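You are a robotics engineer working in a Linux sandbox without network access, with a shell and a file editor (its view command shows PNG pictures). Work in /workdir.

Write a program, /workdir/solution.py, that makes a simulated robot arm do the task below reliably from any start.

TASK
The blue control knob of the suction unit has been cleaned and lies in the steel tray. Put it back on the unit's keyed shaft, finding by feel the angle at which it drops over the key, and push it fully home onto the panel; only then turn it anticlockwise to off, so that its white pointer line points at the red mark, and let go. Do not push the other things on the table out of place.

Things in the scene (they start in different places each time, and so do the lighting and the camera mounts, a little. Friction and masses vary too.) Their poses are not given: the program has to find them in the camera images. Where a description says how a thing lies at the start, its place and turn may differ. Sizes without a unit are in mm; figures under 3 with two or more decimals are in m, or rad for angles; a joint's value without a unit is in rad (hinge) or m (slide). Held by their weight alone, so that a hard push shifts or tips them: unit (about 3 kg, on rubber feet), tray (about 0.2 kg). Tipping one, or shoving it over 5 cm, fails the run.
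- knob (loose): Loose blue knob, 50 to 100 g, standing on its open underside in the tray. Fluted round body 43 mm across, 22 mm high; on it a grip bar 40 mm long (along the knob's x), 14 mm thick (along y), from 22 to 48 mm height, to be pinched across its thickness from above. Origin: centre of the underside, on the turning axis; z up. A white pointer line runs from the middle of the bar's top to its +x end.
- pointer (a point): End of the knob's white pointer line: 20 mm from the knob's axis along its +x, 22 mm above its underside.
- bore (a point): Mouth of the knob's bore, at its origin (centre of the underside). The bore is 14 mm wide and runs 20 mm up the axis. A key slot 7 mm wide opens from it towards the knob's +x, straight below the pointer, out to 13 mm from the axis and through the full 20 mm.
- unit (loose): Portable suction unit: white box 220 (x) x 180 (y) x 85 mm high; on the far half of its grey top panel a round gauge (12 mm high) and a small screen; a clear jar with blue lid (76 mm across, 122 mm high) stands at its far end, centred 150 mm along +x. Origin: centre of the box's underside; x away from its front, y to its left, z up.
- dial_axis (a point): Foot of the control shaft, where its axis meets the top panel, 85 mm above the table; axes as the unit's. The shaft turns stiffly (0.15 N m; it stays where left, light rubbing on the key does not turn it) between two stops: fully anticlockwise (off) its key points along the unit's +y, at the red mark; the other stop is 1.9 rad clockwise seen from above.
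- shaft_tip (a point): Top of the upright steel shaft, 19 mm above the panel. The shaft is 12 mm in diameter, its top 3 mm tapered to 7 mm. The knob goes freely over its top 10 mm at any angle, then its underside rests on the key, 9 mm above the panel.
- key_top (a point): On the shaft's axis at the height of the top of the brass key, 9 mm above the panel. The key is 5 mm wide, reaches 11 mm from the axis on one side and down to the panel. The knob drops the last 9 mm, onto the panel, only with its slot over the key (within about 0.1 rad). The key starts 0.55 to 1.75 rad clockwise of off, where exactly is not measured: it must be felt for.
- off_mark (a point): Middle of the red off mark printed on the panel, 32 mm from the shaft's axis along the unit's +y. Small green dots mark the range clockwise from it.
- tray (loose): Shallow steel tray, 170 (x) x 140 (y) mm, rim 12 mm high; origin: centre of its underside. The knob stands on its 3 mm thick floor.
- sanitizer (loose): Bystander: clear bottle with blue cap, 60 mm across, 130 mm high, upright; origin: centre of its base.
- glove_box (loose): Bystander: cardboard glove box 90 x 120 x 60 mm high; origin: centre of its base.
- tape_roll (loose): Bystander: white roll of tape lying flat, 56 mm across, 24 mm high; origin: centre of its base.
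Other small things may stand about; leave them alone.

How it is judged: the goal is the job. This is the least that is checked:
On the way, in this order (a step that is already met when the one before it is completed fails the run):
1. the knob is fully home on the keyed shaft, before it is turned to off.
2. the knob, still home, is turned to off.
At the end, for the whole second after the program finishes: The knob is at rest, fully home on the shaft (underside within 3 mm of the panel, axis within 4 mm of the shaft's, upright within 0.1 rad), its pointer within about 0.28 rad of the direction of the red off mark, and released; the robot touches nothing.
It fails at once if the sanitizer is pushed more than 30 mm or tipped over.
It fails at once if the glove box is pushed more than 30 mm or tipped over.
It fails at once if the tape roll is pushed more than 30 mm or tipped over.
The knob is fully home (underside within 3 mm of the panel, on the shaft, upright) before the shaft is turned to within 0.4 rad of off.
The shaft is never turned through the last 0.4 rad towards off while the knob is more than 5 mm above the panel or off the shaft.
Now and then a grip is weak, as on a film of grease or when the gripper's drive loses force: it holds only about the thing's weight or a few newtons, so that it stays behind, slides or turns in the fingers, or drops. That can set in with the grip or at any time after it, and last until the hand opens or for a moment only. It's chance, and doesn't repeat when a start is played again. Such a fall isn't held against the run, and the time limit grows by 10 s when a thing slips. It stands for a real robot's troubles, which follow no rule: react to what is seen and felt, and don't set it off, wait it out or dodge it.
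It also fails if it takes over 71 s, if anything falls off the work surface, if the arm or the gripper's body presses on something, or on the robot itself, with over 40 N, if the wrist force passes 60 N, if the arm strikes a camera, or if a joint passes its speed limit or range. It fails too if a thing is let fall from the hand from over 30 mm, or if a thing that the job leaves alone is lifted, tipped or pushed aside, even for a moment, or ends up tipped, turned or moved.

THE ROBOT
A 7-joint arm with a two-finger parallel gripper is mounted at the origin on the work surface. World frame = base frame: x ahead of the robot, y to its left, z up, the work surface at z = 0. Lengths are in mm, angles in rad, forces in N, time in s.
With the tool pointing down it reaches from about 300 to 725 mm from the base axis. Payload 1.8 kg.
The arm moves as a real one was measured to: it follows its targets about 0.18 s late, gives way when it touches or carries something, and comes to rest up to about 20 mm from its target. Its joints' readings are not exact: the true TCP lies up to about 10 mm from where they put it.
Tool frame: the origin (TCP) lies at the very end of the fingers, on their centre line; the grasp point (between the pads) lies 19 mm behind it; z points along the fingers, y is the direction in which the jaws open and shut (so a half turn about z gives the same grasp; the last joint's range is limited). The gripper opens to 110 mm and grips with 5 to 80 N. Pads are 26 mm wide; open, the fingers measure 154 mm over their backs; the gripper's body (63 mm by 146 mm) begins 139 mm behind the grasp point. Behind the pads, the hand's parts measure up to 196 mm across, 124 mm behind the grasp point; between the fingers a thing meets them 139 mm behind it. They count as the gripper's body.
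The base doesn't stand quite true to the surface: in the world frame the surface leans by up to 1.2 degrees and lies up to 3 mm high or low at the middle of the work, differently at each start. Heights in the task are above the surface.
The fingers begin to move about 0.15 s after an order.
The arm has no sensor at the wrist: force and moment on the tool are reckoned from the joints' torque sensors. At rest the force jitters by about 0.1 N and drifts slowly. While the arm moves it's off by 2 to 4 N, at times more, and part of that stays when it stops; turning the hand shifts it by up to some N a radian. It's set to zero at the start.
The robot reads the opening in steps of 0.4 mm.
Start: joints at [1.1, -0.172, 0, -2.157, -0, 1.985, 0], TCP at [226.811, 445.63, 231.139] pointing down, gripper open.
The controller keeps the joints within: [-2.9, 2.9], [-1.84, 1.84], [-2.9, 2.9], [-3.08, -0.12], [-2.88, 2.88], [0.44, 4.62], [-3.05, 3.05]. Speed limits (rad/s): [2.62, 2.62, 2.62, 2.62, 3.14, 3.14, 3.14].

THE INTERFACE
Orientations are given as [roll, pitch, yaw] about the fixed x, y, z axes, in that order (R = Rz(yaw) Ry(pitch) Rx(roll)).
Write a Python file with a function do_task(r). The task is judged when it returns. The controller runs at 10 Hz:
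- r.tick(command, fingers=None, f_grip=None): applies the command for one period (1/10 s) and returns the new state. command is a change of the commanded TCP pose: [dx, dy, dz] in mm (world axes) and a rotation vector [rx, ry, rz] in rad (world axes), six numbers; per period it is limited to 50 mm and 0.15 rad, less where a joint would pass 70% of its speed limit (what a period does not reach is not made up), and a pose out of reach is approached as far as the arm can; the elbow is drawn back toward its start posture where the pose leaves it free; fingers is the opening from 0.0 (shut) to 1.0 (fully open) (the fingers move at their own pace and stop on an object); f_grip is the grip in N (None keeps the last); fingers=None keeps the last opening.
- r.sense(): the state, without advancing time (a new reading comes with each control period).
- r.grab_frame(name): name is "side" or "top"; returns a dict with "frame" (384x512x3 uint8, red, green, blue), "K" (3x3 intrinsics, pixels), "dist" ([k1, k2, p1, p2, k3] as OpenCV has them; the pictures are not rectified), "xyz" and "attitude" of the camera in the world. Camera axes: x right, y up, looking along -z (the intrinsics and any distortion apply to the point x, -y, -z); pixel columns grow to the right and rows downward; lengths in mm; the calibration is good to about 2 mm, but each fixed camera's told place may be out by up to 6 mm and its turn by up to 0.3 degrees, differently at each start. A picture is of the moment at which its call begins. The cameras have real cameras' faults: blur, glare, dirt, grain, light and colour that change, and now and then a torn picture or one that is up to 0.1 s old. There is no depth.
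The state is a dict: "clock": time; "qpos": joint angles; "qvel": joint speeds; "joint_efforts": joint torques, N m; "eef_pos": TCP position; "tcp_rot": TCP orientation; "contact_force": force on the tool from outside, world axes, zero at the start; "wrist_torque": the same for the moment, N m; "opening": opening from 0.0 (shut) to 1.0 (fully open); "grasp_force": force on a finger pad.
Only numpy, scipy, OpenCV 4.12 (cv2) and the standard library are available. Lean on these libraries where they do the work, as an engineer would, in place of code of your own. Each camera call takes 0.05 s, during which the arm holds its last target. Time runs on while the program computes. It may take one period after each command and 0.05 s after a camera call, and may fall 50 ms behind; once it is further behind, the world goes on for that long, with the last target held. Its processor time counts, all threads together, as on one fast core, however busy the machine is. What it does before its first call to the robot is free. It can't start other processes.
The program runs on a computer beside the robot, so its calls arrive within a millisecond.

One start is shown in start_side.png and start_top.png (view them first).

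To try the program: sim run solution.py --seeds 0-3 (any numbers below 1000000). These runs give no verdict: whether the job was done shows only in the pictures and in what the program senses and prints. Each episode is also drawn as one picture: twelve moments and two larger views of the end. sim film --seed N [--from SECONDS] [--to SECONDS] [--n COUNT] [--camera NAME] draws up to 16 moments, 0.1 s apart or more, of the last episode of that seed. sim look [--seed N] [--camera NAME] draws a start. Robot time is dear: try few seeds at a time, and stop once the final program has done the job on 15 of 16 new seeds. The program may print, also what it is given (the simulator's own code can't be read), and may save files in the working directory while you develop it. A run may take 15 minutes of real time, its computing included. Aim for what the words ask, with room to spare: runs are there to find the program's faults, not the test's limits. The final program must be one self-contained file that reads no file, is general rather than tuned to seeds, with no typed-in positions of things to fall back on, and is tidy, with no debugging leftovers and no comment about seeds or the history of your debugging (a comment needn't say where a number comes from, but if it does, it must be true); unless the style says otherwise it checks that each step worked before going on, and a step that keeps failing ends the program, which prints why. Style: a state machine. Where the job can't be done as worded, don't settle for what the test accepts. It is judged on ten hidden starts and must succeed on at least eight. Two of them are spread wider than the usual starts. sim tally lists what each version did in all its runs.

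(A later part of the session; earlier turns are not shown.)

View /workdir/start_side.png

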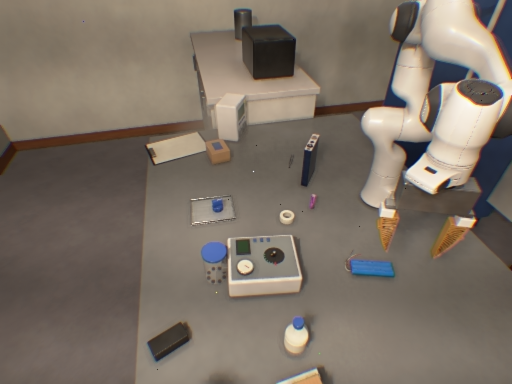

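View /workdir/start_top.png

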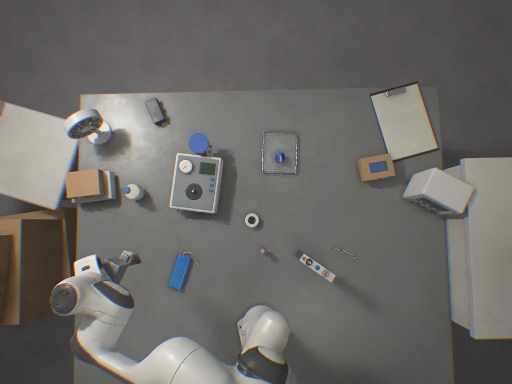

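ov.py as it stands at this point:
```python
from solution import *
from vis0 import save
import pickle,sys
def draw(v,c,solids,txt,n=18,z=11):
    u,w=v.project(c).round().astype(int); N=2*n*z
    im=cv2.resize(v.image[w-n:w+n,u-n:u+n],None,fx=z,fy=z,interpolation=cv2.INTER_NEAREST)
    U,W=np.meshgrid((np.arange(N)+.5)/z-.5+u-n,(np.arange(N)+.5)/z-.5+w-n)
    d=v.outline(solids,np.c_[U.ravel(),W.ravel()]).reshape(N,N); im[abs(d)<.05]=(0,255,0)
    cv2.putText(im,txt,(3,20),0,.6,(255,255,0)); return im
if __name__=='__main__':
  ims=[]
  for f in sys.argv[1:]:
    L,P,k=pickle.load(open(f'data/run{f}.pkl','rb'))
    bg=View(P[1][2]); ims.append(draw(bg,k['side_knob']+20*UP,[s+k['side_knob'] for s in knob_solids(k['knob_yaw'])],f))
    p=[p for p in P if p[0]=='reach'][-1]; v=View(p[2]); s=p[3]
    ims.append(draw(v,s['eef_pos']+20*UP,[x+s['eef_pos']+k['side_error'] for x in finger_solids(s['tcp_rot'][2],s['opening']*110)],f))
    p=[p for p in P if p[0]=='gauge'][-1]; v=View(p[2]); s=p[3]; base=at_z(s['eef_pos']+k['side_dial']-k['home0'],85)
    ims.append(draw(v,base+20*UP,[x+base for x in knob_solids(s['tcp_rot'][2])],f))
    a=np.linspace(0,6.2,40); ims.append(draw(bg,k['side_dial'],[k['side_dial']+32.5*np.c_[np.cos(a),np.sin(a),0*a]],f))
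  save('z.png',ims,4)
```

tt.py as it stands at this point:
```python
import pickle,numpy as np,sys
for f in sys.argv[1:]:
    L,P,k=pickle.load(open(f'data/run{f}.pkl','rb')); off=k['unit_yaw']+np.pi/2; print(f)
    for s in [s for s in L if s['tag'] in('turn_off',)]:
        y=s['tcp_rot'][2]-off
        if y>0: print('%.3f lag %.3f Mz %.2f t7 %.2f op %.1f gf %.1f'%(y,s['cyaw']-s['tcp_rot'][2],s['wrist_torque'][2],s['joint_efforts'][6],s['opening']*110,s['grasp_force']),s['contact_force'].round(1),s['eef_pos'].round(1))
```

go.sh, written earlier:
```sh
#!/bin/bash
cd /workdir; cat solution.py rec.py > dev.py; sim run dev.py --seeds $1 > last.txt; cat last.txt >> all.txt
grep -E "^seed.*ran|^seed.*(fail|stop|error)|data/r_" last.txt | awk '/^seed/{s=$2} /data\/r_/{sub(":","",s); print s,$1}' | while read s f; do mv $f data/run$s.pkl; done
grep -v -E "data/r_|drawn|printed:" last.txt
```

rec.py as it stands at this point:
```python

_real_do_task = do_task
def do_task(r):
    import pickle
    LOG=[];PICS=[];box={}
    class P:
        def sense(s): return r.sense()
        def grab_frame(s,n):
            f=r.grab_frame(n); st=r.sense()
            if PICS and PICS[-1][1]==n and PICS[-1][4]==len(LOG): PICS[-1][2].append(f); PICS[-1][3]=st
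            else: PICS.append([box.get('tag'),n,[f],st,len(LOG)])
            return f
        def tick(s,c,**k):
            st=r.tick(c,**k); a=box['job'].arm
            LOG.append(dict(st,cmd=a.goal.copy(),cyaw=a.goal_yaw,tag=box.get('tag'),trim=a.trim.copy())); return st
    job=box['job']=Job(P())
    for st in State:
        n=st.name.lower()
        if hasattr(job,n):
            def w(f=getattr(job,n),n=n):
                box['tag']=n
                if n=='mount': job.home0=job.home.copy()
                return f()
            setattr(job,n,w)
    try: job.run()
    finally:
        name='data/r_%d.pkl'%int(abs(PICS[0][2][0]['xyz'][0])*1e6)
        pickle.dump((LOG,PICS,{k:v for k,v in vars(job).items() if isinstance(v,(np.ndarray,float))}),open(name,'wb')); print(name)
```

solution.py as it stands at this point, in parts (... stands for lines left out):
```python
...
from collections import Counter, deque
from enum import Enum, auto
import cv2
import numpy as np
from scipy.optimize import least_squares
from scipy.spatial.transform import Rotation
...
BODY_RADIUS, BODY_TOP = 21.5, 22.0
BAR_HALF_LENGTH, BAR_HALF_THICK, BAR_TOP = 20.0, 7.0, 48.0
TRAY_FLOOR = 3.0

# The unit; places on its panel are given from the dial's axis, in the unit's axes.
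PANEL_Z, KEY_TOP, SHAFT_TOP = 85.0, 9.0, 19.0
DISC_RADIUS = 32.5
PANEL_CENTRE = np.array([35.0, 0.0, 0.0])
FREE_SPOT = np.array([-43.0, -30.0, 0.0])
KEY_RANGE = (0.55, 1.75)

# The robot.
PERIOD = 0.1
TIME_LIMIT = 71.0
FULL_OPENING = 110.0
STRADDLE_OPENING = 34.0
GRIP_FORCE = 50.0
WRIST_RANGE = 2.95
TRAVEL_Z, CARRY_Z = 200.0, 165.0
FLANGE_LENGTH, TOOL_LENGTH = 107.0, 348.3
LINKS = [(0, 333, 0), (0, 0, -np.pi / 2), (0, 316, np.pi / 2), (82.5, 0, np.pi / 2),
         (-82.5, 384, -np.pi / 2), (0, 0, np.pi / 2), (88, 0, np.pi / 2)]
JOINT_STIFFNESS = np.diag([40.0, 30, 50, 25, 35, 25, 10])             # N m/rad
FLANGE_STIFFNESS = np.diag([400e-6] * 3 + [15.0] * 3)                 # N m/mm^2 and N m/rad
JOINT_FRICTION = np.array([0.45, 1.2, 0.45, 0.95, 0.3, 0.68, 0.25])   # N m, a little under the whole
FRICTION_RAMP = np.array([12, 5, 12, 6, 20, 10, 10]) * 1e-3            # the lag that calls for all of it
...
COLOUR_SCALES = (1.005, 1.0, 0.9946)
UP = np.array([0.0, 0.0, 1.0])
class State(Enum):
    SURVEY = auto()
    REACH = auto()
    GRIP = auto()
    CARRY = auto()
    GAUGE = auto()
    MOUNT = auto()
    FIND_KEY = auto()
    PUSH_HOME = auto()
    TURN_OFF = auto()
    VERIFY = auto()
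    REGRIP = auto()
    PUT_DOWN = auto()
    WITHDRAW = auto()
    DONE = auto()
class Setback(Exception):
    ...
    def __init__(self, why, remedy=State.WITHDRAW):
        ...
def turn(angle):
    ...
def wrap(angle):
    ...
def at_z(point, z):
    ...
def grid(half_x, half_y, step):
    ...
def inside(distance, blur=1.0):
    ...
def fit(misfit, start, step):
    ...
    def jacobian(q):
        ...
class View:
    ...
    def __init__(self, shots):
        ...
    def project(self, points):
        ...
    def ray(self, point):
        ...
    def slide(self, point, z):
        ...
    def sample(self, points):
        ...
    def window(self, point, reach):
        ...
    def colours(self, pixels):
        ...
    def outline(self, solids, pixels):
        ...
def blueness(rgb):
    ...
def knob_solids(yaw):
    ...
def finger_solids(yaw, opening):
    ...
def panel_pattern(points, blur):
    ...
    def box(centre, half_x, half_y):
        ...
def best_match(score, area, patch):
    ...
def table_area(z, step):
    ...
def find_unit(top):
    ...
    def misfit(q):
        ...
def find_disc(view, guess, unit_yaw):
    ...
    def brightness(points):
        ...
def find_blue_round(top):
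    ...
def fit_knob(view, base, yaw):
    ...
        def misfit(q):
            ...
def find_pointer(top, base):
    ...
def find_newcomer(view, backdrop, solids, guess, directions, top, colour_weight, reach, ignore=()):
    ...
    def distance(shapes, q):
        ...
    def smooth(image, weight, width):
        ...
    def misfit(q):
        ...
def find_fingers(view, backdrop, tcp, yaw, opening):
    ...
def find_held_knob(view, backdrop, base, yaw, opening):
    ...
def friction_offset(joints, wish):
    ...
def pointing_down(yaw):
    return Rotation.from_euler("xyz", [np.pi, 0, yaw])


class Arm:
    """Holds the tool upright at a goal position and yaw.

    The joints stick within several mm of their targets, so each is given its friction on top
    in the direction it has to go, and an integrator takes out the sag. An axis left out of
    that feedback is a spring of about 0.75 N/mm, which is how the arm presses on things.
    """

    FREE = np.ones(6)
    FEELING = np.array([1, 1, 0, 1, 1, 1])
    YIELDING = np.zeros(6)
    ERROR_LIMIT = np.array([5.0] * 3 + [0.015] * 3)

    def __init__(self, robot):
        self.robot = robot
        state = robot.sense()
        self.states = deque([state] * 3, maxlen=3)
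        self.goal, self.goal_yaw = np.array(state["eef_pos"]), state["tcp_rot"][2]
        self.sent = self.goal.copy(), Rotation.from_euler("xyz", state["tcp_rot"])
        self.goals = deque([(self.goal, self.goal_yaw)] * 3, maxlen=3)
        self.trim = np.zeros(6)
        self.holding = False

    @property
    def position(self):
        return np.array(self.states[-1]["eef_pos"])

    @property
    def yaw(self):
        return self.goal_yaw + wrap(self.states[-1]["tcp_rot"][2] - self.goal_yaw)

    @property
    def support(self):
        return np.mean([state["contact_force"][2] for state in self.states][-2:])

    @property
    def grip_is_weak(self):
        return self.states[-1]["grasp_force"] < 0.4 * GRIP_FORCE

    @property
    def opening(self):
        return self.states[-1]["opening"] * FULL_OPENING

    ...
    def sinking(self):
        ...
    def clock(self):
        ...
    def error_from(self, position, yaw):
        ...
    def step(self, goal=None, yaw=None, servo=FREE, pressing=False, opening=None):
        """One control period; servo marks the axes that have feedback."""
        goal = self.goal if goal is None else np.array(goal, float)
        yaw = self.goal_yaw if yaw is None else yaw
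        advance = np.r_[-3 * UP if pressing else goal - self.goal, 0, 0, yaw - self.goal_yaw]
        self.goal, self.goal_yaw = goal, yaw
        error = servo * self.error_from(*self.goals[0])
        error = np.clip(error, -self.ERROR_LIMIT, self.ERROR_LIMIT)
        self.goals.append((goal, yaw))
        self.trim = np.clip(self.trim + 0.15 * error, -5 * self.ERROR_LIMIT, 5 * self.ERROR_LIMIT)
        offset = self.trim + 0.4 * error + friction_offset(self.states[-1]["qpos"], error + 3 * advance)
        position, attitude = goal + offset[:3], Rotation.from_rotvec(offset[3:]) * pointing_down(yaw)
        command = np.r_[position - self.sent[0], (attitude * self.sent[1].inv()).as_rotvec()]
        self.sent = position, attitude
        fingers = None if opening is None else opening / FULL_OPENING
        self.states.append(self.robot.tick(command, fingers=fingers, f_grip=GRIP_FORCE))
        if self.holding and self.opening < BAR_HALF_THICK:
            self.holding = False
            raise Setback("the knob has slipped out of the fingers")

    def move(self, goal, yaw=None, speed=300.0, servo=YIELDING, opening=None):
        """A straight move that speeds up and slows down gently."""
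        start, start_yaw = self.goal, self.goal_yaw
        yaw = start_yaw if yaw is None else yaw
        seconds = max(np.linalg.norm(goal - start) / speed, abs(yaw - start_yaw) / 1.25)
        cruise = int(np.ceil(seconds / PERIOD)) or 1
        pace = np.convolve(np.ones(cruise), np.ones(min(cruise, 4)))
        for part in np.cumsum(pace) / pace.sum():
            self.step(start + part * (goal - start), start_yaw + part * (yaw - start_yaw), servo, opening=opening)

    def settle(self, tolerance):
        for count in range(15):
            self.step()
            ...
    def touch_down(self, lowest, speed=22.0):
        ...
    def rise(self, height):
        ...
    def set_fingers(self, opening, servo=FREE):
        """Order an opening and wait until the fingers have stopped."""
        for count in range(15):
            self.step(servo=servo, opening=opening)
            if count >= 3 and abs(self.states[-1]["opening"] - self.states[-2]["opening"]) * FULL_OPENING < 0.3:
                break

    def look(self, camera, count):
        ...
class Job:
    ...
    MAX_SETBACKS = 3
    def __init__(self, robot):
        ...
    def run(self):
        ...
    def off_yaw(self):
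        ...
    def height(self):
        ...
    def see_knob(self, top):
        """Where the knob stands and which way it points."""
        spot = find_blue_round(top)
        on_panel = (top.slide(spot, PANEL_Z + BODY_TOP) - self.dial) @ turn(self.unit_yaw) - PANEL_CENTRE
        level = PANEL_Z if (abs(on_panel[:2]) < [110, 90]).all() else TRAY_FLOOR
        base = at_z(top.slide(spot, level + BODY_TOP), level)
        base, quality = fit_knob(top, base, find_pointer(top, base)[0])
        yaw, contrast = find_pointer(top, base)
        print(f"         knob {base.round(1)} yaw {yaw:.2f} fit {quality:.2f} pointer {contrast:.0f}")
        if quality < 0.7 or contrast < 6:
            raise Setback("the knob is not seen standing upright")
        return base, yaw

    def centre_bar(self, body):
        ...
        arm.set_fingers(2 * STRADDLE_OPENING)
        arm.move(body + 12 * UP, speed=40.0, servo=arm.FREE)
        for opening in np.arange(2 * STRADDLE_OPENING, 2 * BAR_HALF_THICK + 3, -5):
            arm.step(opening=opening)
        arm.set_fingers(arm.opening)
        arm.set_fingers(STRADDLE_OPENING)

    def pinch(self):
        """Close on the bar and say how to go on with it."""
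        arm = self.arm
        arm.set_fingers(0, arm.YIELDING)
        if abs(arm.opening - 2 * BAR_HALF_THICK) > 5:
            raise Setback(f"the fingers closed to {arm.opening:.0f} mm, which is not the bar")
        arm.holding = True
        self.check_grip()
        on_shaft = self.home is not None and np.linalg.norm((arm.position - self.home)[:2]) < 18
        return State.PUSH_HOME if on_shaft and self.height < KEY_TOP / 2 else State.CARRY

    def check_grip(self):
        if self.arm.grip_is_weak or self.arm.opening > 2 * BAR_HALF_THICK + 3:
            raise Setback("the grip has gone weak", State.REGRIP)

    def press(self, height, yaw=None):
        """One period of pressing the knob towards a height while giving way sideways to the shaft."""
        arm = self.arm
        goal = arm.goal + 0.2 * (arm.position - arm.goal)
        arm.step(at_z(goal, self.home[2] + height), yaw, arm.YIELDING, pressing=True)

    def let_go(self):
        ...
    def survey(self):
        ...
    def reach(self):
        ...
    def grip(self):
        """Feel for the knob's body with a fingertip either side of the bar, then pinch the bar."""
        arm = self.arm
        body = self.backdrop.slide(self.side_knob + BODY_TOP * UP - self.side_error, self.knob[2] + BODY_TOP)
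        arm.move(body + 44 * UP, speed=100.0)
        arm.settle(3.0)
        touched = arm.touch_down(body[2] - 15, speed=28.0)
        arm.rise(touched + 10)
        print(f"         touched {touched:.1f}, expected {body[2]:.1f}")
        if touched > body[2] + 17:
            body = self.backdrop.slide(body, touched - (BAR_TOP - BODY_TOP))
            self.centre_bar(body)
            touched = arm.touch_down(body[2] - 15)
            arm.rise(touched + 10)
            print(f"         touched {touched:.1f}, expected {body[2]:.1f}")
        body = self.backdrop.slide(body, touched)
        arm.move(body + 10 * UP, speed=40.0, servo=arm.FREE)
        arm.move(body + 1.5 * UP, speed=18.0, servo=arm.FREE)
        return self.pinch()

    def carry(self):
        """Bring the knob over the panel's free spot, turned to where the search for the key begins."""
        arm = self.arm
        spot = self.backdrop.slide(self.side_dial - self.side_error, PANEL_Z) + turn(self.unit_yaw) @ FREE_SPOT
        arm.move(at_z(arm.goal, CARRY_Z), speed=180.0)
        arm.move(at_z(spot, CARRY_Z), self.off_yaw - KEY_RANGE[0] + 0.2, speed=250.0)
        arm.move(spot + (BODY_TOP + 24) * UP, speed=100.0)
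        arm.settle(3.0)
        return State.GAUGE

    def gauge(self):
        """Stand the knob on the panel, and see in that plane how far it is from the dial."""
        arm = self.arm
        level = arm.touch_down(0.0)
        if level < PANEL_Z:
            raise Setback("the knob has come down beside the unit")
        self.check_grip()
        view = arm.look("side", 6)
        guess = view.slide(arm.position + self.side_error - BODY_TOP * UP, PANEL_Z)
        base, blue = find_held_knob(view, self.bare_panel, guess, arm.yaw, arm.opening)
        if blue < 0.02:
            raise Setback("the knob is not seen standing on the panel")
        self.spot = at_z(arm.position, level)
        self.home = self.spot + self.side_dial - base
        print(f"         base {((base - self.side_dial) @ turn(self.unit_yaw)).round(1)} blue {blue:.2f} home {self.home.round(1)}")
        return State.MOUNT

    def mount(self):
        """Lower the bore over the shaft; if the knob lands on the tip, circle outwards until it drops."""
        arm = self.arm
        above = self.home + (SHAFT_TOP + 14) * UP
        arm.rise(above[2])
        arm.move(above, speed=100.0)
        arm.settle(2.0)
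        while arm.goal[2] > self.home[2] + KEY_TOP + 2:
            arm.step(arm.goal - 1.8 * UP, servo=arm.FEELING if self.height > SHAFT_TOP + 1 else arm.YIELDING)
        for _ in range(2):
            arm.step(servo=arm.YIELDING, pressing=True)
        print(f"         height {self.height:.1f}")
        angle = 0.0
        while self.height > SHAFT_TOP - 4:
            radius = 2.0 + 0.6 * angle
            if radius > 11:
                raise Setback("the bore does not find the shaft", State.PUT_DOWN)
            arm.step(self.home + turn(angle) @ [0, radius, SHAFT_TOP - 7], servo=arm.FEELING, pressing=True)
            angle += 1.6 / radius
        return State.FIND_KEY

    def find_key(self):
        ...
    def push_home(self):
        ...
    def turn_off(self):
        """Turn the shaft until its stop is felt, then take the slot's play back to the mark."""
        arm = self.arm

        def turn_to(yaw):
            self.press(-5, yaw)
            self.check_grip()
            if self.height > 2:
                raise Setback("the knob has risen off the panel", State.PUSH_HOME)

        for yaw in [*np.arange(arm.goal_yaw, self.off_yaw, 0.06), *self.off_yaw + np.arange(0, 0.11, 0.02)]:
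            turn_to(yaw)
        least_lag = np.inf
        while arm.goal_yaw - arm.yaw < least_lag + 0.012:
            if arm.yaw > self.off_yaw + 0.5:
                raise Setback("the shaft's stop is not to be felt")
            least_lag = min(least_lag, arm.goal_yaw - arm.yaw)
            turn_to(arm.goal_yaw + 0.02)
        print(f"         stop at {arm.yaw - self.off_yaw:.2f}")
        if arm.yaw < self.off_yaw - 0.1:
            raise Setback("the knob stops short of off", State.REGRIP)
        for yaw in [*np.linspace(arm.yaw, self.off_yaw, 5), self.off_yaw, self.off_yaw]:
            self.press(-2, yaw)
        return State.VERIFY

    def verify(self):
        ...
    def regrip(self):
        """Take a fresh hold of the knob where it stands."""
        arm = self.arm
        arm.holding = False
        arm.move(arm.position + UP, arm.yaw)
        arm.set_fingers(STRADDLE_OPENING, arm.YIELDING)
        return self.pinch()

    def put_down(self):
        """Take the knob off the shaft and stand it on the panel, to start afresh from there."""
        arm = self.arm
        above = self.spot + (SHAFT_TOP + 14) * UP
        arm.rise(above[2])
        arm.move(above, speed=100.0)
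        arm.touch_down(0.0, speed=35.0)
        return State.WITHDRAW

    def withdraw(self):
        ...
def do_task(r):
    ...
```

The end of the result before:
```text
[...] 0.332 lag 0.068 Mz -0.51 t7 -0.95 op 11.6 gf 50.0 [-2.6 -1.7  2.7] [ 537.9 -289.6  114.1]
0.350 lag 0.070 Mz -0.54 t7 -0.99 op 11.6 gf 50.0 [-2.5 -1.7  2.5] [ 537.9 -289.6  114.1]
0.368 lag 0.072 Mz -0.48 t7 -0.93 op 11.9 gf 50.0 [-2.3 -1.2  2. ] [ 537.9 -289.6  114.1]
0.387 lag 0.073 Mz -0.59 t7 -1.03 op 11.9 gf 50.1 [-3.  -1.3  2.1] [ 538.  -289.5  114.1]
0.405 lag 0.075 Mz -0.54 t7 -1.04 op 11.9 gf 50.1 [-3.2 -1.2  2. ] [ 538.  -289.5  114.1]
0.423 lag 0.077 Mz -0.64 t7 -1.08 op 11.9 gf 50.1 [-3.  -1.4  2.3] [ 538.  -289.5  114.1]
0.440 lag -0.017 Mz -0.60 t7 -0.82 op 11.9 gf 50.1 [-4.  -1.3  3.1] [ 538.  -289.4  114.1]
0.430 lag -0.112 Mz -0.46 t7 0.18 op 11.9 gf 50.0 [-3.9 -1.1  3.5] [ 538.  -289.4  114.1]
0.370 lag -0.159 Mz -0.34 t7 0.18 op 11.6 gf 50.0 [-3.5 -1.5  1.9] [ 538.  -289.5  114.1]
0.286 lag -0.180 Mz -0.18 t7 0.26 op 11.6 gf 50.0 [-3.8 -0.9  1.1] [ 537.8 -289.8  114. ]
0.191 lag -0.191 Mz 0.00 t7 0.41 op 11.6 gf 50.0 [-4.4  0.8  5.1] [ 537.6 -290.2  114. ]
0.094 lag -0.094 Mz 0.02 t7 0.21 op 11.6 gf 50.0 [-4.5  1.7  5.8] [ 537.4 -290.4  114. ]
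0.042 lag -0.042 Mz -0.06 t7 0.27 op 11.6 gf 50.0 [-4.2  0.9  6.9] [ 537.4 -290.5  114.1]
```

```bash
cd /workdir; python3 - <<'E'
exec(open('ed.py').read())
between('''        least_lag = np.inf''','''        for yaw in [*np.linspace''','''        least_lag = np.inf
        while arm.lag < least_lag + 0.004 and arm.yaw < self.off_yaw + MOST_PLAY:
            least_lag = min(least_lag, arm.lag)
            turn_to(arm.goal_yaw + 0.02)
        print(f"         stop at {arm.yaw - self.off_yaw:.2f}")
''')
rep('''                raise Setback("the knob has risen off the panel", State.PUSH_HOME)
''','''                raise Setback("the knob has risen off the panel", State.PUSH_HOME)
            if arm.lag > 0.19:
                raise Setback("the knob jams short of off", State.REGRIP)
''')
rep('''    @property
    def support''','''    @property
    def lag(self):
        return self.goal_yaw - self.yaw

    @property
    def support''')
rep('''KEY_RANGE = (0.55, 1.75)
''','''KEY_RANGE = (0.55, 1.75)  # clockwise of off
MOST_PLAY = 0.4           # of the hand against the shaft, each way, through pads, bore and slot
''')
done()
import pickle
F={100:'drop_carry',101:'drop_late',102:'weak_turn',103:'weak_carry',105:'miss7',106:'bar',107:'reverse',108:'drop_lift',109:'drop_mount',110:'miss-8',112:'drop_sweep',113:'drop_carry'}
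keys={int(pickle.load(open(f'data/s{k}.pkl','rb'))[1]['top'][0]['xyz'][0]*1000):v for k,v in F.items()}
s=open('rec.py').read()
s=s.replace("            st=r.tick(c,**k)","""            f=box.get('fault') or FAULTS.get(int(PICS[0][2][0]['xyz'][0]*1000),'none'); box['fault']=f
            tag=box.get('tag'); n=box[tag]=box.get(tag,0)+1
            when={'drop_carry':('carry',22),'drop_late':('carry',36),'drop_lift':('carry',2),'drop_mount':('mount',12),'drop_sweep':('find_key',6)}.get(f)
            if when and tag==when[0] and when[1]<=n<when[1]+3: k['fingers']=.2; box['shut']=True
            elif box.pop('shut',0) and k.get('fingers') is None: k['fingers']=0
            if (f,tag,n) in(('weak_turn','turn_off',5),('weak_carry','carry',15)): box['weak']=1
            if k.get('fingers'): box['weak']=0
            if box.get('weak'): k['f_grip']=5
            st=r.tick(c,**k)""")
s=s.replace("                return f()","""                fl=box.get('fault'); first=n not in box
                if first and n=='mount' and fl=='miss7': job.home+=[5,5,0]
                if first and n=='mount' and fl=='miss-8': job.home+=[-2,-8,0]
                if first and n=='grip' and fl=='bar': job.side_error+=turn(job.knob_yaw)@[0,17,0]
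                if first and n=='reach' and FAULTS.get(int(PICS[0][2][0]['xyz'][0]*1000))=='reverse': job.knob_yaw+=np.pi
                if first and n=='carry': print('FAULT',fl)
                return f()""")
open('inj.py','w').write('\nFAULTS=%r\n'%keys+s)
E
sed 's/rec.py/inj.py/' go.sh > goi.sh; chmod +x goi.sh; ./goi.sh 100-103,105-108 | grep -v -E "dial \[|side |touched|base"
```

```text
seed 100: ran (20.27 s, 0.57 s of it while the program computed)
  peaks (forces smoothed over 0.04 s; joint_speed as a share of its limit): {'wrist_N': 6.16, 'joint_speed': 0.35}
      0.0 s  SURVEY
             knob [ 587.6 -278.8    3. ] yaw -1.12 fit 0.95 pointer 65
      0.6 s  REACH
      5.2 s  GRIP
     10.0 s  CARRY
    FAULT drop_carry
     12.7 s  CARRY failed: the knob has slipped out of the fingers
     12.7 s  WITHDRAW
     15.2 s  SURVEY
             knob [ 467.1 -192.5    3. ] yaw 2.14 fit 0.80 pointer 5
     15.8 s  SURVEY failed: the knob is not seen standing upright
     15.8 s  WITHDRAW
     16.5 s  SURVEY
             knob [ 467.2 -192.8    3. ] yaw -2.60 fit 0.82 pointer 2
     17.1 s  SURVEY failed: the knob is not seen standing upright
     17.1 s  WITHDRAW
     17.8 s  SURVEY
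             knob [ 467.  -192.7    3. ] yaw 1.97 fit 0.80 pointer 3
     18.4 s  SURVEY failed: the knob is not seen standing upright
    Giving up: SURVEY keeps failing (the knob is not seen standing upright).
seed 101: ran (21.86 s, 0.66 s of it while the program computed)
  peaks (forces smoothed over 0.04 s; joint_speed as a share of its limit): {'wrist_N': 6.68, 'joint_speed': 0.33}
      0.0 s  SURVEY
             knob [604.6 198.6   3. ] yaw 1.54 fit 0.96 pointer 48
      0.6 s  REACH
      4.2 s  GRIP
      9.0 s  CARRY
    FAULT drop_late
     13.1 s  CARRY failed: the knob has slipped out of the fingers
     13.1 s  WITHDRAW
     16.7 s  SURVEY
             knob [ 595.2 -330.8    3. ] yaw 0.85 fit 0.84 pointer 3
     17.3 s  SURVEY failed: the knob is not seen standing upright
     17.3 s  WITHDRAW
     18.1 s  SURVEY
             knob [ 595.2 -330.9    3. ] yaw 0.83 fit 0.84 pointer 3
     18.7 s  SURVEY failed: the knob is not seen standing upright
     18.7 s  WITHDRAW
     19.4 s  SURVEY
             knob [ 595.2 -331.1    3. ] yaw 0.78 fit 0.84 pointer 3
     20.0 s  SURVEY failed: the knob is not seen standing upright
    Giving up: SURVEY keeps failing (the knob is not seen standing upright).
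seed 102: ran (36.27 s, 0.87 s of it while the program computed)
  peaks (forces smoothed over 0.04 s; joint_speed as a share of its limit): {'wrist_N': 13.07, 'joint_speed': 0.34}
      0.0 s  SURVEY
             knob [ 598.5 -186.1    3. ] yaw -2.24 fit 0.92 pointer 55
      0.6 s  REACH
      5.6 s  GRIP
     10.5 s  CARRY
    FAULT weak_turn
     15.6 s  GAUGE
     17.5 s  MOUNT
             height 10.5
     21.1 s  FIND_KEY
             height 10.1 xy [ 1.2  1.5 10.1]
     24.2 s  PUSH_HOME
             key 1.19
             height 1.5 xy [2.9 0.1 1.5]
     24.8 s  TURN_OFF
     25.3 s  TURN_OFF failed: the grip has gone weak
     25.3 s  REGRIP
     26.4 s  PUSH_HOME
             key 1.10
             height 0.3 xy [ 1.2 -0.6  0.3]
     27.0 s  TURN_OFF
             stop at 0.35
     31.8 s  VERIFY
             knob [448.2 160.1  85. ] yaw 1.56 fit 0.95 pointer 78
             pointer error 0.10 at [0.8 0.5 0. ]
    The knob is home and turned to off.
seed 103: ran (39.53 s, 0.72 s of it while the program computed)
  peaks (forces smoothed over 0.04 s; joint_speed as a share of its limit): {'wrist_N': 11.45, 'joint_speed': 0.53}
      0.0 s  SURVEY
             knob [479.2 218.2   3. ] yaw -1.36 fit 0.91 pointer 72
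      0.6 s  REACH
      4.8 s  GRIP
      9.6 s  CARRY
    FAULT weak_carry
     14.2 s  GAUGE
     15.8 s  GAUGE failed: the grip has gone weak
     15.8 s  REGRIP
     16.9 s  CARRY
     18.8 s  GAUGE
     20.8 s  MOUNT
             height 10.4
     24.2 s  FIND_KEY
             height 9.9 xy [ 0.6 -0.6  9.9]
     28.1 s  PUSH_HOME
             key 1.47
             height 1.4 xy [ 2.9 -1.1  1.4]
     28.7 s  TURN_OFF
             stop at 0.35
     34.2 s  VERIFY
             knob [ 535. -230.   85.] yaw 1.86 fit 0.89 pointer 59
             pointer error 0.08 at [-0.2 -2.4  0. ]
    The knob is home and turned to off.
seed 105: ran (34.65 s, 0.75 s of it while the program computed)
  peaks (forces smoothed over 0.04 s; joint_speed as a share of its limit): {'wrist_N': 8.89, 'joint_speed': 0.33}
      0.0 s  SURVEY
             knob [ 600. -148.    3.] yaw 0.75 fit 0.95 pointer 76
      0.6 s  REACH
      4.9 s  GRIP
      9.8 s  CARRY
    FAULT miss7
     13.8 s  GAUGE
     15.5 s  MOUNT
             height 19.2
     22.8 s  FIND_KEY
             height 9.4 xy [-5.9 -8.6  9.4]
     25.0 s  PUSH_HOME
             key 0.87
             height 0.8 xy [-7.6 -6.9  0.8]
     25.6 s  TURN_OFF
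             stop at 0.36
     30.1 s  VERIFY
             knob [590.2 270.   85. ] yaw 1.69 fit 0.91 pointer 84
             pointer error 0.12 at [ 1.3 -1.9  0. ]
    The knob is home and turned to off.
seed 106: ran (35.79 s, 0.89 s of it while the program computed)
  peaks (forces smoothed over 0.04 s; joint_speed as a share of its limit): {'wrist_N': 11.9, 'joint_speed': 0.51}
      0.0 s  SURVEY
             knob [557.6 149.2   3. ] yaw -1.48 fit 0.92 pointer 61
      0.6 s  REACH
      5.0 s  GRIP
     14.0 s  CARRY
    FAULT bar
     18.6 s  GAUGE
     20.4 s  MOUNT
             height 10.2
     24.0 s  FIND_KEY
             height 9.2 xy [ 1.  -1.1  9.2]
     25.4 s  PUSH_HOME
             key 0.60
             height 1.9 xy [ 3.1 -1.6  1.9]
     26.0 s  TURN_OFF
             stop at 0.41
     30.3 s  VERIFY
             knob [ 524.5 -266.6   85. ] yaw 1.61 fit 0.92 pointer 64
             pointer error 0.07 at [-0.8 -1.5  0. ]
    The knob is home and turned to off.
seed 107: ran (58.17 s, 0.97 s of it while the program computed)
  peaks (forces smoothed over 0.04 s; joint_speed as a share of its limit): {'wrist_N': 11.95, 'joint_speed': 0.57}
      0.0 s  SURVEY
             knob [ 529.2 -345.1    3. ] yaw -1.60 fit 0.94 pointer 87
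      0.6 s  REACH
      5.4 s  GRIP
     10.4 s  CARRY
    FAULT reverse
     14.5 s  GAUGE
     16.3 s  MOUNT
             height 10.4
     20.0 s  FIND_KEY
             height 9.2 xy [ 0.5 -0.2  9.2]
     25.2 s  FIND_KEY failed: the knob does not drop over the key
     25.2 s  PUT_DOWN
     28.4 s  WITHDRAW
     31.4 s  SURVEY
             knob [457.7  52.9  85. ] yaw 2.95 fit 0.93 pointer 54
     32.0 s  REACH
     34.5 s  GRIP
     39.4 s  CARRY
     42.7 s  GAUGE
     44.5 s  MOUNT
             height 10.5
     48.1 s  FIND_KEY
             height 9.1 xy [ 0.  -0.6  9.1]
     50.4 s  PUSH_HOME
             key 0.92
             height 0.9 xy [ 3.2 -2.6  0.9]
     51.0 s  TURN_OFF
             stop at 0.33
     55.4 s  VERIFY
    The knob was felt to go home and turn to off; no time is left to look.
seed 108: ran (44.27 s, 0.87 s of it while the program computed)
  peaks (forces smoothed over 0.04 s; joint_speed as a share of its limit): {'wrist_N': 10.99, 'joint_speed': 0.41}
      0.0 s  SURVEY
             knob [ 610. -288.    3.] yaw 1.87 fit 0.88 pointer 57
      0.6 s  REACH
      5.2 s  GRIP
     10.1 s  CARRY
    FAULT drop_lift
     10.8 s  CARRY failed: the knob has slipped out of the fingers
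     10.8 s  WITHDRAW
     15.0 s  SURVEY
             knob [ 610.5 -288.5    3. ] yaw 1.95 fit 0.88 pointer 49
     15.6 s  REACH
     19.6 s  GRIP
     24.5 s  CARRY
     28.7 s  GAUGE
     30.3 s  MOUNT
             height 11.3
     34.1 s  FIND_KEY
             height 10.6 xy [ 0.6 -0.3 10.6]
     35.3 s  PUSH_HOME
             key 0.53
             height 2.6 xy [ 1.1 -1.1  2.6]
     35.9 s  TURN_OFF
             stop at 0.33
     39.7 s  VERIFY
             knob [556.2 171.   85. ] yaw 1.64 fit 0.94 pointer 83
             pointer error 0.16 at [ 1.4 -0.1  0. ]
    The knob is home and turned to off.
8 run
```

```bash
cd /workdir; cat > pd.py <<'E'
from ov import *
ims=[]
for f in sys.argv[1:]:
    L,P,k=pickle.load(open(f'data/run{f}.pkl','rb')); S=[p for p in P if p[0]=='survey']
    if len(S)<4: continue
    t,sd=View(S[2][2]),View(S[3][2]); c=t.slide(find_blue_round(t),20)
    for v in(t,sd): ims.append(cv2.resize(cv2.getRectSubPix(v.image,(41,41),tuple(v.project(c).round())),None,fx=10,fy=10,interpolation=cv2.INTER_CUBIC))
save('z.png',ims,4)
E
python3 pd.py 100 101; sim film --seed 100 --from 12.2 --to 13.7 --n 16 --camera side
```

View /workdir/z.png

```text
picture: /workdir/pics/part_0_100.png
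```

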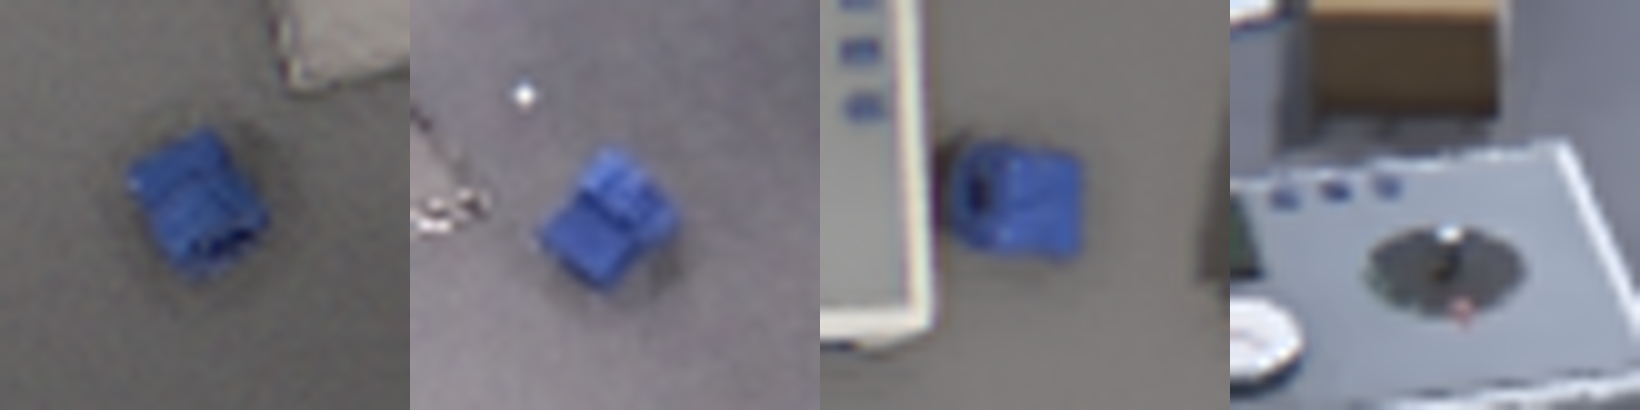

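```bash
cd /workdir; python3 - <<'E'
import pickle,numpy as np,glob
for f in sorted(glob.glob('data/run*.pkl'),key=lambda f:int(f[8:-4])):
    L,P,k=pickle.load(open(f,'rb')); S=[s for s in L if s['tag'] in('carry','gauge','mount','find_key','push_home','turn_off')]
    if not S: continue
    g=np.array([s['grasp_force'] for s in S]); o=np.array([s['opening']*110 for s in S])
    print(f[8:-4],'gf %.1f-%.1f op %.1f-%.1f'%(g.min(),g.max(),o.min(),o.max()),end=' | ')
E
sim tally | tail -20
```

```text
0 gf 50.3-50.7 op 11.9-11.9 | 1 gf 50.1-50.6 op 11.9-11.9 | 2 gf 50.8-51.3 op 11.9-11.9 | 3 gf 50.0-50.0 op 11.6-11.9 | 4 gf 20.6-23.4 op 12.3-12.6 | 5 gf 18.4-50.0 op 11.9-13.0 | 6 gf 50.0-50.0 op 11.6-11.6 | 7 gf 50.0-50.0 op 11.6-11.6 | 8 gf 50.0-50.0 op 11.6-11.6 | 9 gf 50.0-50.0 op 11.6-11.6 | 10 gf 49.9-50.0 op 11.6-11.6 | 11 gf 50.0-50.0 op 11.6-11.6 | 12 gf 49.9-49.9 op 11.6-11.9 | 13 gf 50.0-50.0 op 11.6-11.6 | 14 gf 49.9-50.0 op 11.6-11.9 | 15 gf 13.6-53.5 op 11.2-13.0 | 16 gf 50.0-50.0 op 11.6-11.9 | 17 gf 50.0-50.0 op 11.6-11.6 | 18 gf 50.0-50.0 op 11.6-11.9 | 19 gf 50.1-50.4 op 11.9-11.9 | 20 gf 49.9-50.1 op 11.6-11.9 | 100 gf 0.0-50.0 op 1.4-22.1 | 101 gf 0.0-50.0 op 1.4-22.1 | 102 gf 5.0-50.1 op 11.6-13.7 | 103 gf 5.0-50.0 op 11.6-13.7 | 104 gf 50.0-50.0 op 11.6-11.6 | 105 gf 50.0-50.0 op 11.6-11.9 | 106 gf 3.9-50.5 op 10.9-13.7 | 107 gf 50.0-50.0 op 11.6-11.6 | 108 gf 0.0-49.9 op 1.4-22.1 | 111 gf 50.0-50.0 op 11.6-11.9 | 124 gf 50.0-50.0 op 11.6-11.6 | 134 gf 50.0-50.0 op 11.6-11.6 | 143 gf 50.0-50.0 op 11.6-11.6 | versions 1-2: 18 runs
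version 3, e2.py: 1 runs, on seeds 1; peak wrist force 11 N, highest fall 0 mm, largest shift of a thing to be left alone 0 mm
version 4, dev.py: 4 runs, on seeds 0-3; peak wrist force 10 N, highest fall 0 mm, largest shift of a thing to be left alone 0 mm
version 5, e3.py: 1 runs, on seeds 3; peak wrist force 2 N, highest fall 0 mm, largest shift of a thing to be left alone 0 mm
version 6, e3.py: 1 runs, on seeds 3; peak wrist force 2 N, highest fall 0 mm, largest shift of a thing to be left alone 0 mm
version 7, e3.py: 1 runs, on seeds 3; peak wrist force 3 N, highest fall 0 mm, largest shift of a thing to be left alone 0 mm
version 8, dev.py: 8 runs, on seeds 3-10; peak wrist force 14 N, highest fall 0 mm, largest shift of a thing to be left alone 0 mm
version 9, e4.py: 2 runs, on seeds 8-9; peak wrist force 2 N, highest fall 0 mm, largest shift of a thing to be left alone 0 mm
version 10, dev.py: 8 runs, on seeds 11-18; peak wrist force 12 N, highest fall 0 mm, largest shift of a thing to be left alone 0 mm
version 11, cap.py: 48 runs, on seeds 100-147; peak wrist force 0 N, highest fall 0 mm, largest shift of a thing to be left alone 0 mm
version 12, dev.py: 6 runs, on seeds 16,104,111,124,134,143; peak wrist force 13 N, highest fall 0 mm, largest shift of a thing to be left alone 0 mm
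version 13, dev.py: 2 runs, on seeds 19-20; peak wrist force 11 N, highest fall 0 mm, largest shift of a thing to be left alone 0 mm
version 14, dev.py: 8 runs, on seeds 100-103,105-108; peak wrist force 13 N, highest fall 101 mm, largest shift of a thing to be left alone 0 mm
The program as it stands hasn't run.
```

```bash
cd /workdir; python3 - <<'E'
import pickle,numpy as np,glob
for f in (4,5,15,106):
    L,P,k=pickle.load(open(f'data/run{f}.pkl','rb')); print(f); last=None
    for s in L:
        if s['tag'] in('grip','carry','gauge','mount','find_key','push_home','turn_off') and s['opening']*110<15:
            if last is None or abs(s['grasp_force']-last)>2.5: print('  %.1f %s gf %.1f op %.1f z %.1f'%(s['clock'],s['tag'],s['grasp_force'],s['opening']*110,s['eef_pos'][2])); last=s['grasp_force']
E
python3 tt.py 106 | tail -22
```

```text
4
  9.8 grip gf 49.9 op 11.9 z 34.4
  10.0 carry gf 22.9 op 12.3 z 34.4
5
  8.8 grip gf 50.0 op 11.9 z 32.7
  11.3 carry gf 21.2 op 12.3 z 165.5
  15.3 mount gf 18.5 op 12.6 z 102.2
15
  9.7 grip gf 49.9 op 11.9 z 25.8
  12.6 carry gf 22.8 op 12.3 z 164.7
  12.7 carry gf 14.4 op 13.0 z 164.3
  23.0 push_home gf 53.5 op 11.6 z 106.1
106
  13.9 grip gf 50.0 op 11.6 z 32.5
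  15.2 carry gf 3.9 op 13.7 z 164.4
  15.3 carry gf 50.0 op 10.9 z 168.0
0.138 lag 0.062 Mz -0.35 t7 -0.82 op 10.9 gf 50.1 [-7.4  2.7  9.2] [ 532.9 -263.1  110. ]
0.158 lag 0.062 Mz -0.23 t7 -0.72 op 10.9 gf 50.1 [-6.3  2.4  9.2] [ 532.8 -263.2  110. ]
0.178 lag 0.062 Mz -0.35 t7 -0.81 op 10.9 gf 50.1 [-6.8  1.5  9.8] [ 532.7 -263.2  110. ]
0.198 lag 0.062 Mz -0.37 t7 -0.82 op 10.9 gf 50.1 [-6.7  0.5 10.3] [ 532.5 -263.2  110.1]
0.218 lag 0.062 Mz -0.34 t7 -0.78 op 10.9 gf 50.1 [-6.5  1.2 10.3] [ 532.4 -263.3  110.1]
0.238 lag 0.062 Mz -0.34 t7 -0.79 op 10.9 gf 50.1 [-6.8  2.  10.3] [ 532.3 -263.2  110.1]
0.258 lag 0.062 Mz -0.35 t7 -0.80 op 10.9 gf 50.1 [-6.8  1.5 10.8] [ 532.1 -263.3  110.1]
0.278 lag 0.062 Mz -0.35 t7 -0.84 op 10.9 gf 50.1 [-6.7  1.4 10.2] [ 532.  -263.4  110.1]
0.298 lag 0.062 Mz -0.31 t7 -0.76 op 10.9 gf 50.1 [-6.5  1.5 10.1] [ 531.9 -263.3  110.1]
0.318 lag 0.062 Mz -0.15 t7 -0.62 op 10.9 gf 50.1 [-5.5  2.6  9.5] [ 531.8 -263.4  110.2]
0.338 lag 0.062 Mz -0.22 t7 -0.71 op 10.9 gf 50.1 [-5.7  2.6  9.6] [ 531.7 -263.4  110.2]
0.357 lag 0.063 Mz -0.32 t7 -0.79 op 10.9 gf 50.1 [-6.   2.1  9.8] [ 531.6 -263.5  110.2]
0.375 lag 0.065 Mz -0.39 t7 -0.83 op 10.9 gf 50.1 [-6.8  2.7  9.3] [ 531.5 -263.5  110.2]
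0.394 lag 0.066 Mz -0.44 t7 -0.89 op 10.9 gf 50.1 [-6.7  2.1  8.5] [ 531.4 -263.6  110.2]
0.413 lag 0.067 Mz -0.46 t7 -0.92 op 10.9 gf 50.2 [-6.3  1.5  9.6] [ 531.4 -263.7  110.2]
0.431 lag -0.017 Mz -0.52 t7 -0.74 op 10.9 gf 50.2 [-6.9  1.9  9.3] [ 531.3 -263.8  110.2]
0.422 lag -0.112 Mz -0.44 t7 0.15 op 10.9 gf 50.1 [-6.8  1.2  8.8] [ 531.3 -263.8  110.3]
0.366 lag -0.160 Mz -0.30 t7 0.19 op 10.9 gf 50.0 [-4.5  0.   7.5] [ 531.3 -263.9  110.3]
0.285 lag -0.181 Mz -0.25 t7 0.20 op 10.9 gf 50.0 [-2.2 -1.2  5.6] [ 531.4 -264.   110.4]
0.192 lag -0.192 Mz -0.09 t7 0.33 op 10.9 gf 50.0 [-0.8 -0.4  4.8] [ 531.7 -264.4  110.5]
0.096 lag -0.096 Mz -0.33 t7 -0.15 op 10.9 gf 50.0 [-1.9 -1.8  2.3] [ 532.1 -264.6  110.6]
0.045 lag -0.045 Mz -0.09 t7 0.25 op 10.9 gf 50.0 [-0.3 -0.6  2.6] [ 532.3 -264.4  110.6]
```

```bash
cd /workdir; python3 - <<'E'
exec(open('ed.py').read())
between('''    @property
    def grip_is_weak''','''    @property
    def opening''','')
rep('''        self.trim = np.zeros(6)
        self.holding = False
''','''        self.trim = np.zeros(6)
        self.holding = False
        self.faltered = False  # the grip has been weak at some time since the fingers closed
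''')
rep('''            raise Setback("the knob has slipped out of the fingers")
''','''            raise Setback("the knob has slipped out of the fingers")
        if self.holding and (self.states[-1]["grasp_force"] < 0.7 * GRIP_FORCE or self.opening > 2 * BAR_HALF_THICK + 3):
            self.faltered = True
''')
rep('servo=YIELDING, opening=None):\n        """A straight','servo=YIELDING, opening=None, until=None):\n        """A straight')
rep('''servo, opening=opening)

    def settle''','''servo, opening=opening)
            if until and until():
                break

    def settle''')
between('    def pinch(self)','    def press(','''    def feel_for_body(self, expected):
        """The height at which the open fingers meet the knob; they end up clear of it."""
        touched = self.arm.touch_down(expected - 20, speed=28.0)
        self.arm.rise(touched + 10)
        print(f"         touched {touched:.1f}, expected {expected:.1f}")
        return touched

    def pinch(self, body):
        """Close on the bar just above the knob's body, and say how to go on with it."""
        arm = self.arm
        arm.move(body + 10 * UP, speed=40.0, servo=arm.FREE)
        arm.move(body + 1.5 * UP, speed=18.0, servo=arm.FREE)
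        arm.set_fingers(0, arm.YIELDING)
        if abs(arm.opening - 2 * BAR_HALF_THICK) > 5:
            raise Setback(f"the fingers closed to {arm.opening:.0f} mm, which is not the bar")
        arm.holding, arm.faltered = True, False
        on_shaft = self.home is not None and np.linalg.norm((arm.position - self.home)[:2]) < 18
        if on_shaft and self.height < KEY_TOP / 2:
            self.home = arm.position
            return State.PUSH_HOME
        return State.CARRY

    def check_grip(self, remedy):
        if self.arm.faltered:
            raise Setback("the grip has been weak, so the knob may have shifted in it", remedy)

''')
between('''        touched = arm.touch_down(body[2] - 15, speed=28.0)''','''    def carry''','''        touched = self.feel_for_body(body[2])
        if touched > body[2] + 17:
            body = self.backdrop.slide(body, touched - (BAR_TOP - BODY_TOP))
            self.centre_bar(body)
            touched = self.feel_for_body(body[2])
        return self.pinch(self.backdrop.slide(body, touched))

''')
rep('''        arm.move(at_z(arm.goal, CARRY_Z), speed=180.0)
''','''        start = arm.goal
        arm.move(at_z(start, CARRY_Z), speed=180.0, until=lambda: arm.faltered)
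        if arm.faltered:
            arm.move(at_z(start, min(arm.goal[2], start[2] + 20)), speed=180.0)
            arm.touch_down(start[2] - 10, speed=35.0)
            self.check_grip(State.REGRIP)
''')
rep('''beside the unit")
        self.check_grip()''','''beside the unit")
        self.check_grip(State.REGRIP)''')
rep('''            self.check_grip()
''','''            self.check_grip(State.REGRIP)
''')
between('''        angle = 0.0
''','''        return State.FIND_KEY''','''        self.check_grip(State.PUT_DOWN)
        angle = 0.0
        while self.height > SHAFT_TOP - 4:
            radius = 2.0 + 0.6 * angle
            if radius > 11 or np.linalg.norm((arm.goal - arm.position)[:2]) > 10:
                raise Setback("the bore does not go over the shaft", State.PUT_DOWN)
            arm.step(self.home + turn(angle) @ [0, radius, SHAFT_TOP - 7], servo=arm.FEELING, pressing=True)
            angle += 1.6 / radius
''')
between('''        for yaw in [*np.linspace''','''        return State.VERIFY''','''        mark = self.off_yaw - PAD_TWIST
        for yaw in [*np.linspace(arm.yaw, mark, 5), mark, mark]:
            self.press(-2, yaw)
''')
rep('''WRIST_RANGE = 2.95
''','''PAD_TWIST = 0.07  # how far the knob trails the hand in the soft fingers
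WRIST_RANGE = 2.95
''')
between('''        arm.set_fingers(STRADDLE_OPENING, arm.YIELDING)
        return self.pinch()''','''    def put_down''','''        arm.set_fingers(STRADDLE_OPENING, arm.YIELDING)
        held = arm.goal
        arm.rise(held[2] + 8)
        return self.pinch(at_z(held, self.feel_for_body(held[2] - 5)))

''')
rep('''        arm.touch_down(0.0, speed=35.0)
        return State.WITHDRAW''','''        arm.touch_down(0.0, speed=35.0)
        return State.REGRIP if arm.faltered else State.WITHDRAW''')
rep('contrast < 6','contrast < 8')
done()
import pickle
F={102:'weak_turn',103:'weak_lift',109:'drop_mount',110:'miss-8',112:'drop_sweep',113:'weak_mount',114:'blink_carry',115:'drop_mid'}
keys={int(pickle.load(open(f'data/s{k}.pkl','rb'))[1]['top'][0]['xyz'][0]*1000):v for k,v in F.items()}
s=open('inj.py').read().split('\n',2)[2]
s=s.replace("('weak_carry','carry',15)","('weak_lift','carry',6),('weak_mount','mount',10),('blink_carry','carry',20)").replace("if k.get('fingers'): box","if k.get('fingers') or (f=='blink_carry' and n==22): box").replace("'drop_late':('carry',36)","'drop_mid':('carry',11)")
open('inj.py','w').write('\nFAULTS=%r\n'%keys+s)
E
./goi.sh 102,103,109,110,112-115 | grep -v -E "dial \[|side |base|height|key [0-9]|peaks"
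```

```text
seed 102: ran (38.93 s, 0.83 s of it while the program computed)
      0.0 s  SURVEY
             knob [ 598.5 -186.1    3. ] yaw -2.24 fit 0.92 pointer 55
      0.6 s  REACH
      5.6 s  GRIP
             touched 25.1, expected 25.0
     10.5 s  CARRY
    FAULT weak_turn
     15.6 s  GAUGE
     17.5 s  MOUNT
     21.2 s  FIND_KEY
     24.3 s  PUSH_HOME
     24.9 s  TURN_OFF
     25.4 s  TURN_OFF failed: the grip has been weak, so the knob may have shifted in it
     25.4 s  REGRIP
             touched 106.4, expected 104.3
     29.0 s  PUSH_HOME
     29.6 s  TURN_OFF
             stop at 0.35
     34.5 s  VERIFY
             knob [448.2 160.4  85. ] yaw 1.54 fit 0.94 pointer 70
             pointer error 0.08 at [0.8 0.8 0. ]
    The knob is home and turned to off.
seed 103: ran (41.48 s, 0.78 s of it while the program computed)
      0.0 s  SURVEY
             knob [479.2 218.2   3. ] yaw -1.36 fit 0.91 pointer 72
      0.6 s  REACH
      4.8 s  GRIP
             touched 26.2, expected 25.0
      9.6 s  CARRY
    FAULT weak_lift
     11.9 s  CARRY failed: the grip has been weak, so the knob may have shifted in it
     11.9 s  REGRIP
             touched 26.3, expected 23.6
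     15.7 s  CARRY
     20.4 s  GAUGE
     22.3 s  MOUNT
     25.7 s  FIND_KEY
     29.8 s  PUSH_HOME
     30.4 s  TURN_OFF
             stop at 0.37
     36.1 s  VERIFY
             knob [ 534.1 -230.    85. ] yaw 1.68 fit 0.90 pointer 49
             pointer error -0.10 at [-1.1 -2.3  0. ]
    The knob is home and turned to off.
seed 109: ran (48.18 s, 1.08 s of it while the program computed)
      0.0 s  SURVEY
             knob [620.  182.4   3. ] yaw 0.63 fit 0.94 pointer 79
      0.6 s  REACH
      4.3 s  GRIP
             touched 28.2, expected 25.0
      9.0 s  CARRY
    FAULT drop_mount
     13.7 s  GAUGE
     15.1 s  MOUNT
     16.9 s  MOUNT failed: the knob has slipped out of the fingers
     16.9 s  WITHDRAW
     20.6 s  SURVEY
             knob [ 538.9 -323.1   85. ] yaw 1.01 fit 0.87 pointer 80
     21.2 s  REACH
     24.6 s  GRIP
             touched 113.2, expected 107.0
     29.6 s  CARRY
     31.4 s  GAUGE
     32.8 s  MOUNT
     36.3 s  FIND_KEY
     37.8 s  PUSH_HOME
     38.4 s  TURN_OFF
             stop at 0.35
     42.5 s  VERIFY
             knob [ 572.4 -326.1   85. ] yaw 1.51 fit 0.87 pointer 88
             pointer error 0.05 at [-1.9 -2.3  0. ]
    The knob is home and turned to off.
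seed 110: ran (76.96 s, 1.26 s of it while the program computed)
      0.0 s  SURVEY
             knob [547.  263.4   3. ] yaw -2.67 fit 0.93 pointer 41
      0.6 s  REACH
      6.0 s  GRIP
             touched 30.7, expected 25.0
     10.7 s  CARRY
    FAULT miss-8
     16.1 s  GAUGE
     18.0 s  MOUNT
     25.3 s  MOUNT failed: the bore does not go over the shaft
     25.3 s  PUT_DOWN
     28.1 s  WITHDRAW
     31.8 s  SURVEY
             knob [ 473.9 -238.6   85. ] yaw 1.34 fit 0.92 pointer 47
     32.4 s  REACH
     35.4 s  GRIP
             touched 103.0, expected 107.0
     40.8 s  CARRY
     41.8 s  CARRY failed: there was nothing to touch where it should have been
     41.8 s  WITHDRAW
     45.5 s  SURVEY
             knob [ 476.8 -239.1   85. ] yaw 1.44 fit 0.91 pointer 50
     46.1 s  REACH
     49.2 s  GRIP
             touched 102.2, expected 107.0
     54.5 s  CARRY
     55.3 s  CARRY failed: the grip has been weak, so the knob may have shifted in it
     55.3 s  REGRIP
             touched 104.2, expected 100.1
     58.8 s  CARRY
     60.8 s  GAUGE
     62.6 s  MOUNT
     66.2 s  FIND_KEY
     68.8 s  PUSH_HOME
     69.4 s  TURN_OFF
             stop at 0.37
     74.2 s  VERIFY
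    The knob was felt to go home and turn to off; no time is left to look.
seed 112: ran (37.39 s, 0.79 s of it while the program computed)
      0.0 s  SURVEY
             knob [ 600.6 -162.7    3. ] yaw 0.32 fit 0.94 pointer 46
      0.6 s  REACH
      4.9 s  GRIP
             touched 28.1, expected 25.0
      9.7 s  CARRY
    FAULT drop_sweep
     13.3 s  GAUGE
     15.3 s  MOUNT
     19.0 s  FIND_KEY
     22.6 s  PUSH_HOME
     23.2 s  TURN_OFF
     23.3 s  TURN_OFF failed: the grip has been weak, so the knob may have shifted in it
     23.3 s  REGRIP
             touched 103.1, expected 99.6
     26.8 s  PUSH_HOME
     27.4 s  TURN_OFF
             stop at 0.37
     32.7 s  VERIFY
             knob [517.5 120.3  85. ] yaw 1.33 fit 0.95 pointer 62
             pointer error 0.04 at [ 1.4 -0.9  0. ]
    The knob is home and turned to off.
seed 113: ran (47.01 s, 0.91 s of it while the program computed)
      0.0 s  SURVEY
             knob [ 675.9 -106.8    3. ] yaw 0.69 fit 0.93 pointer 79
      0.6 s  REACH
      5.0 s  GRIP
             touched 29.8, expected 25.0
      9.8 s  CARRY
    FAULT weak_mount
     13.1 s  GAUGE
     14.8 s  MOUNT
     18.4 s  MOUNT failed: the grip has been weak, so the knob may have shifted in it
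     18.4 s  PUT_DOWN
     21.2 s  REGRIP
             touched 109.1, expected 105.7
     24.8 s  CARRY
     25.7 s  CARRY failed: the grip has been weak, so the knob may have shifted in it
     25.7 s  REGRIP
             touched 108.0, expected 104.0
     29.1 s  CARRY
     30.9 s  GAUGE
     32.6 s  MOUNT
     36.1 s  FIND_KEY
     37.4 s  PUSH_HOME
     38.0 s  TURN_OFF
             stop at 0.39
     42.1 s  VERIFY
             knob [658.9 130.5  85. ] yaw 1.66 fit 0.93 pointer 71
             pointer error 0.03 at [0.6 0.5 0. ]
    The knob is home and turned to off.
seed 114: ran (47.2 s, 0.7 s of it while the program computed)
      0.0 s  SURVEY
             knob [498.4 211.1   3. ] yaw 0.78 fit 0.92 pointer 52
      0.6 s  REACH
      3.9 s  GRIP
             touched 23.2, expected 25.0
      8.8 s  CARRY
    FAULT blink_carry
     12.8 s  GAUGE
     14.4 s  GAUGE failed: the grip has been weak, so the knob may have shifted in it
     14.4 s  REGRIP
             touched 105.5, expected 102.0
     17.9 s  CARRY
     19.7 s  GAUGE
     21.0 s  GAUGE failed: the grip has been weak, so the knob may have shifted in it
     21.0 s  REGRIP
             touched 104.1, expected 107.1
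     24.8 s  CARRY
     25.6 s  CARRY failed: the grip has been weak, so the knob may have shifted in it
     25.6 s  REGRIP
             touched 104.7, expected 100.6
     29.1 s  CARRY
     30.9 s  GAUGE
     32.7 s  MOUNT
     36.1 s  FIND_KEY
     37.3 s  PUSH_HOME
     37.9 s  TURN_OFF
             stop at 0.40
     42.0 s  VERIFY
             knob [ 477.1 -142.8   85. ] yaw 1.77 fit 0.95 pointer 51
             pointer error 0.08 at [0. 0. 0.]
    The knob is home and turned to off.
seed 115: ran (18.01 s, 0.61 s of it while the program computed)
      0.0 s  SURVEY
             knob [551.1 229.9   3. ] yaw -0.22 fit 0.94 pointer 37
      0.6 s  REACH
      4.0 s  GRIP
             touched 26.0, expected 25.0
      8.8 s  CARRY
    FAULT drop_mid
     10.4 s  CARRY failed: the knob has slipped out of the fingers
     10.4 s  WITHDRAW
     12.8 s  SURVEY
             knob [479.6 251.4   3. ] yaw -2.49 fit 0.81 pointer 5
     13.4 s  SURVEY failed: the knob is not seen standing upright
     13.4 s  WITHDRAW
     14.2 s  SURVEY
             knob [479.9 251.5   3. ] yaw 0.75 fit 0.80 pointer 6
     14.8 s  SURVEY failed: the knob is not seen standing upright
     14.8 s  WITHDRAW
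     15.5 s  SURVEY
             knob [480.2 251.2   3. ] yaw 0.88 fit 0.80 pointer 3
     16.1 s  SURVEY failed: the knob is not seen standing upright
    Giving up: SURVEY keeps failing (the knob is not seen standing upright).
8 run
```

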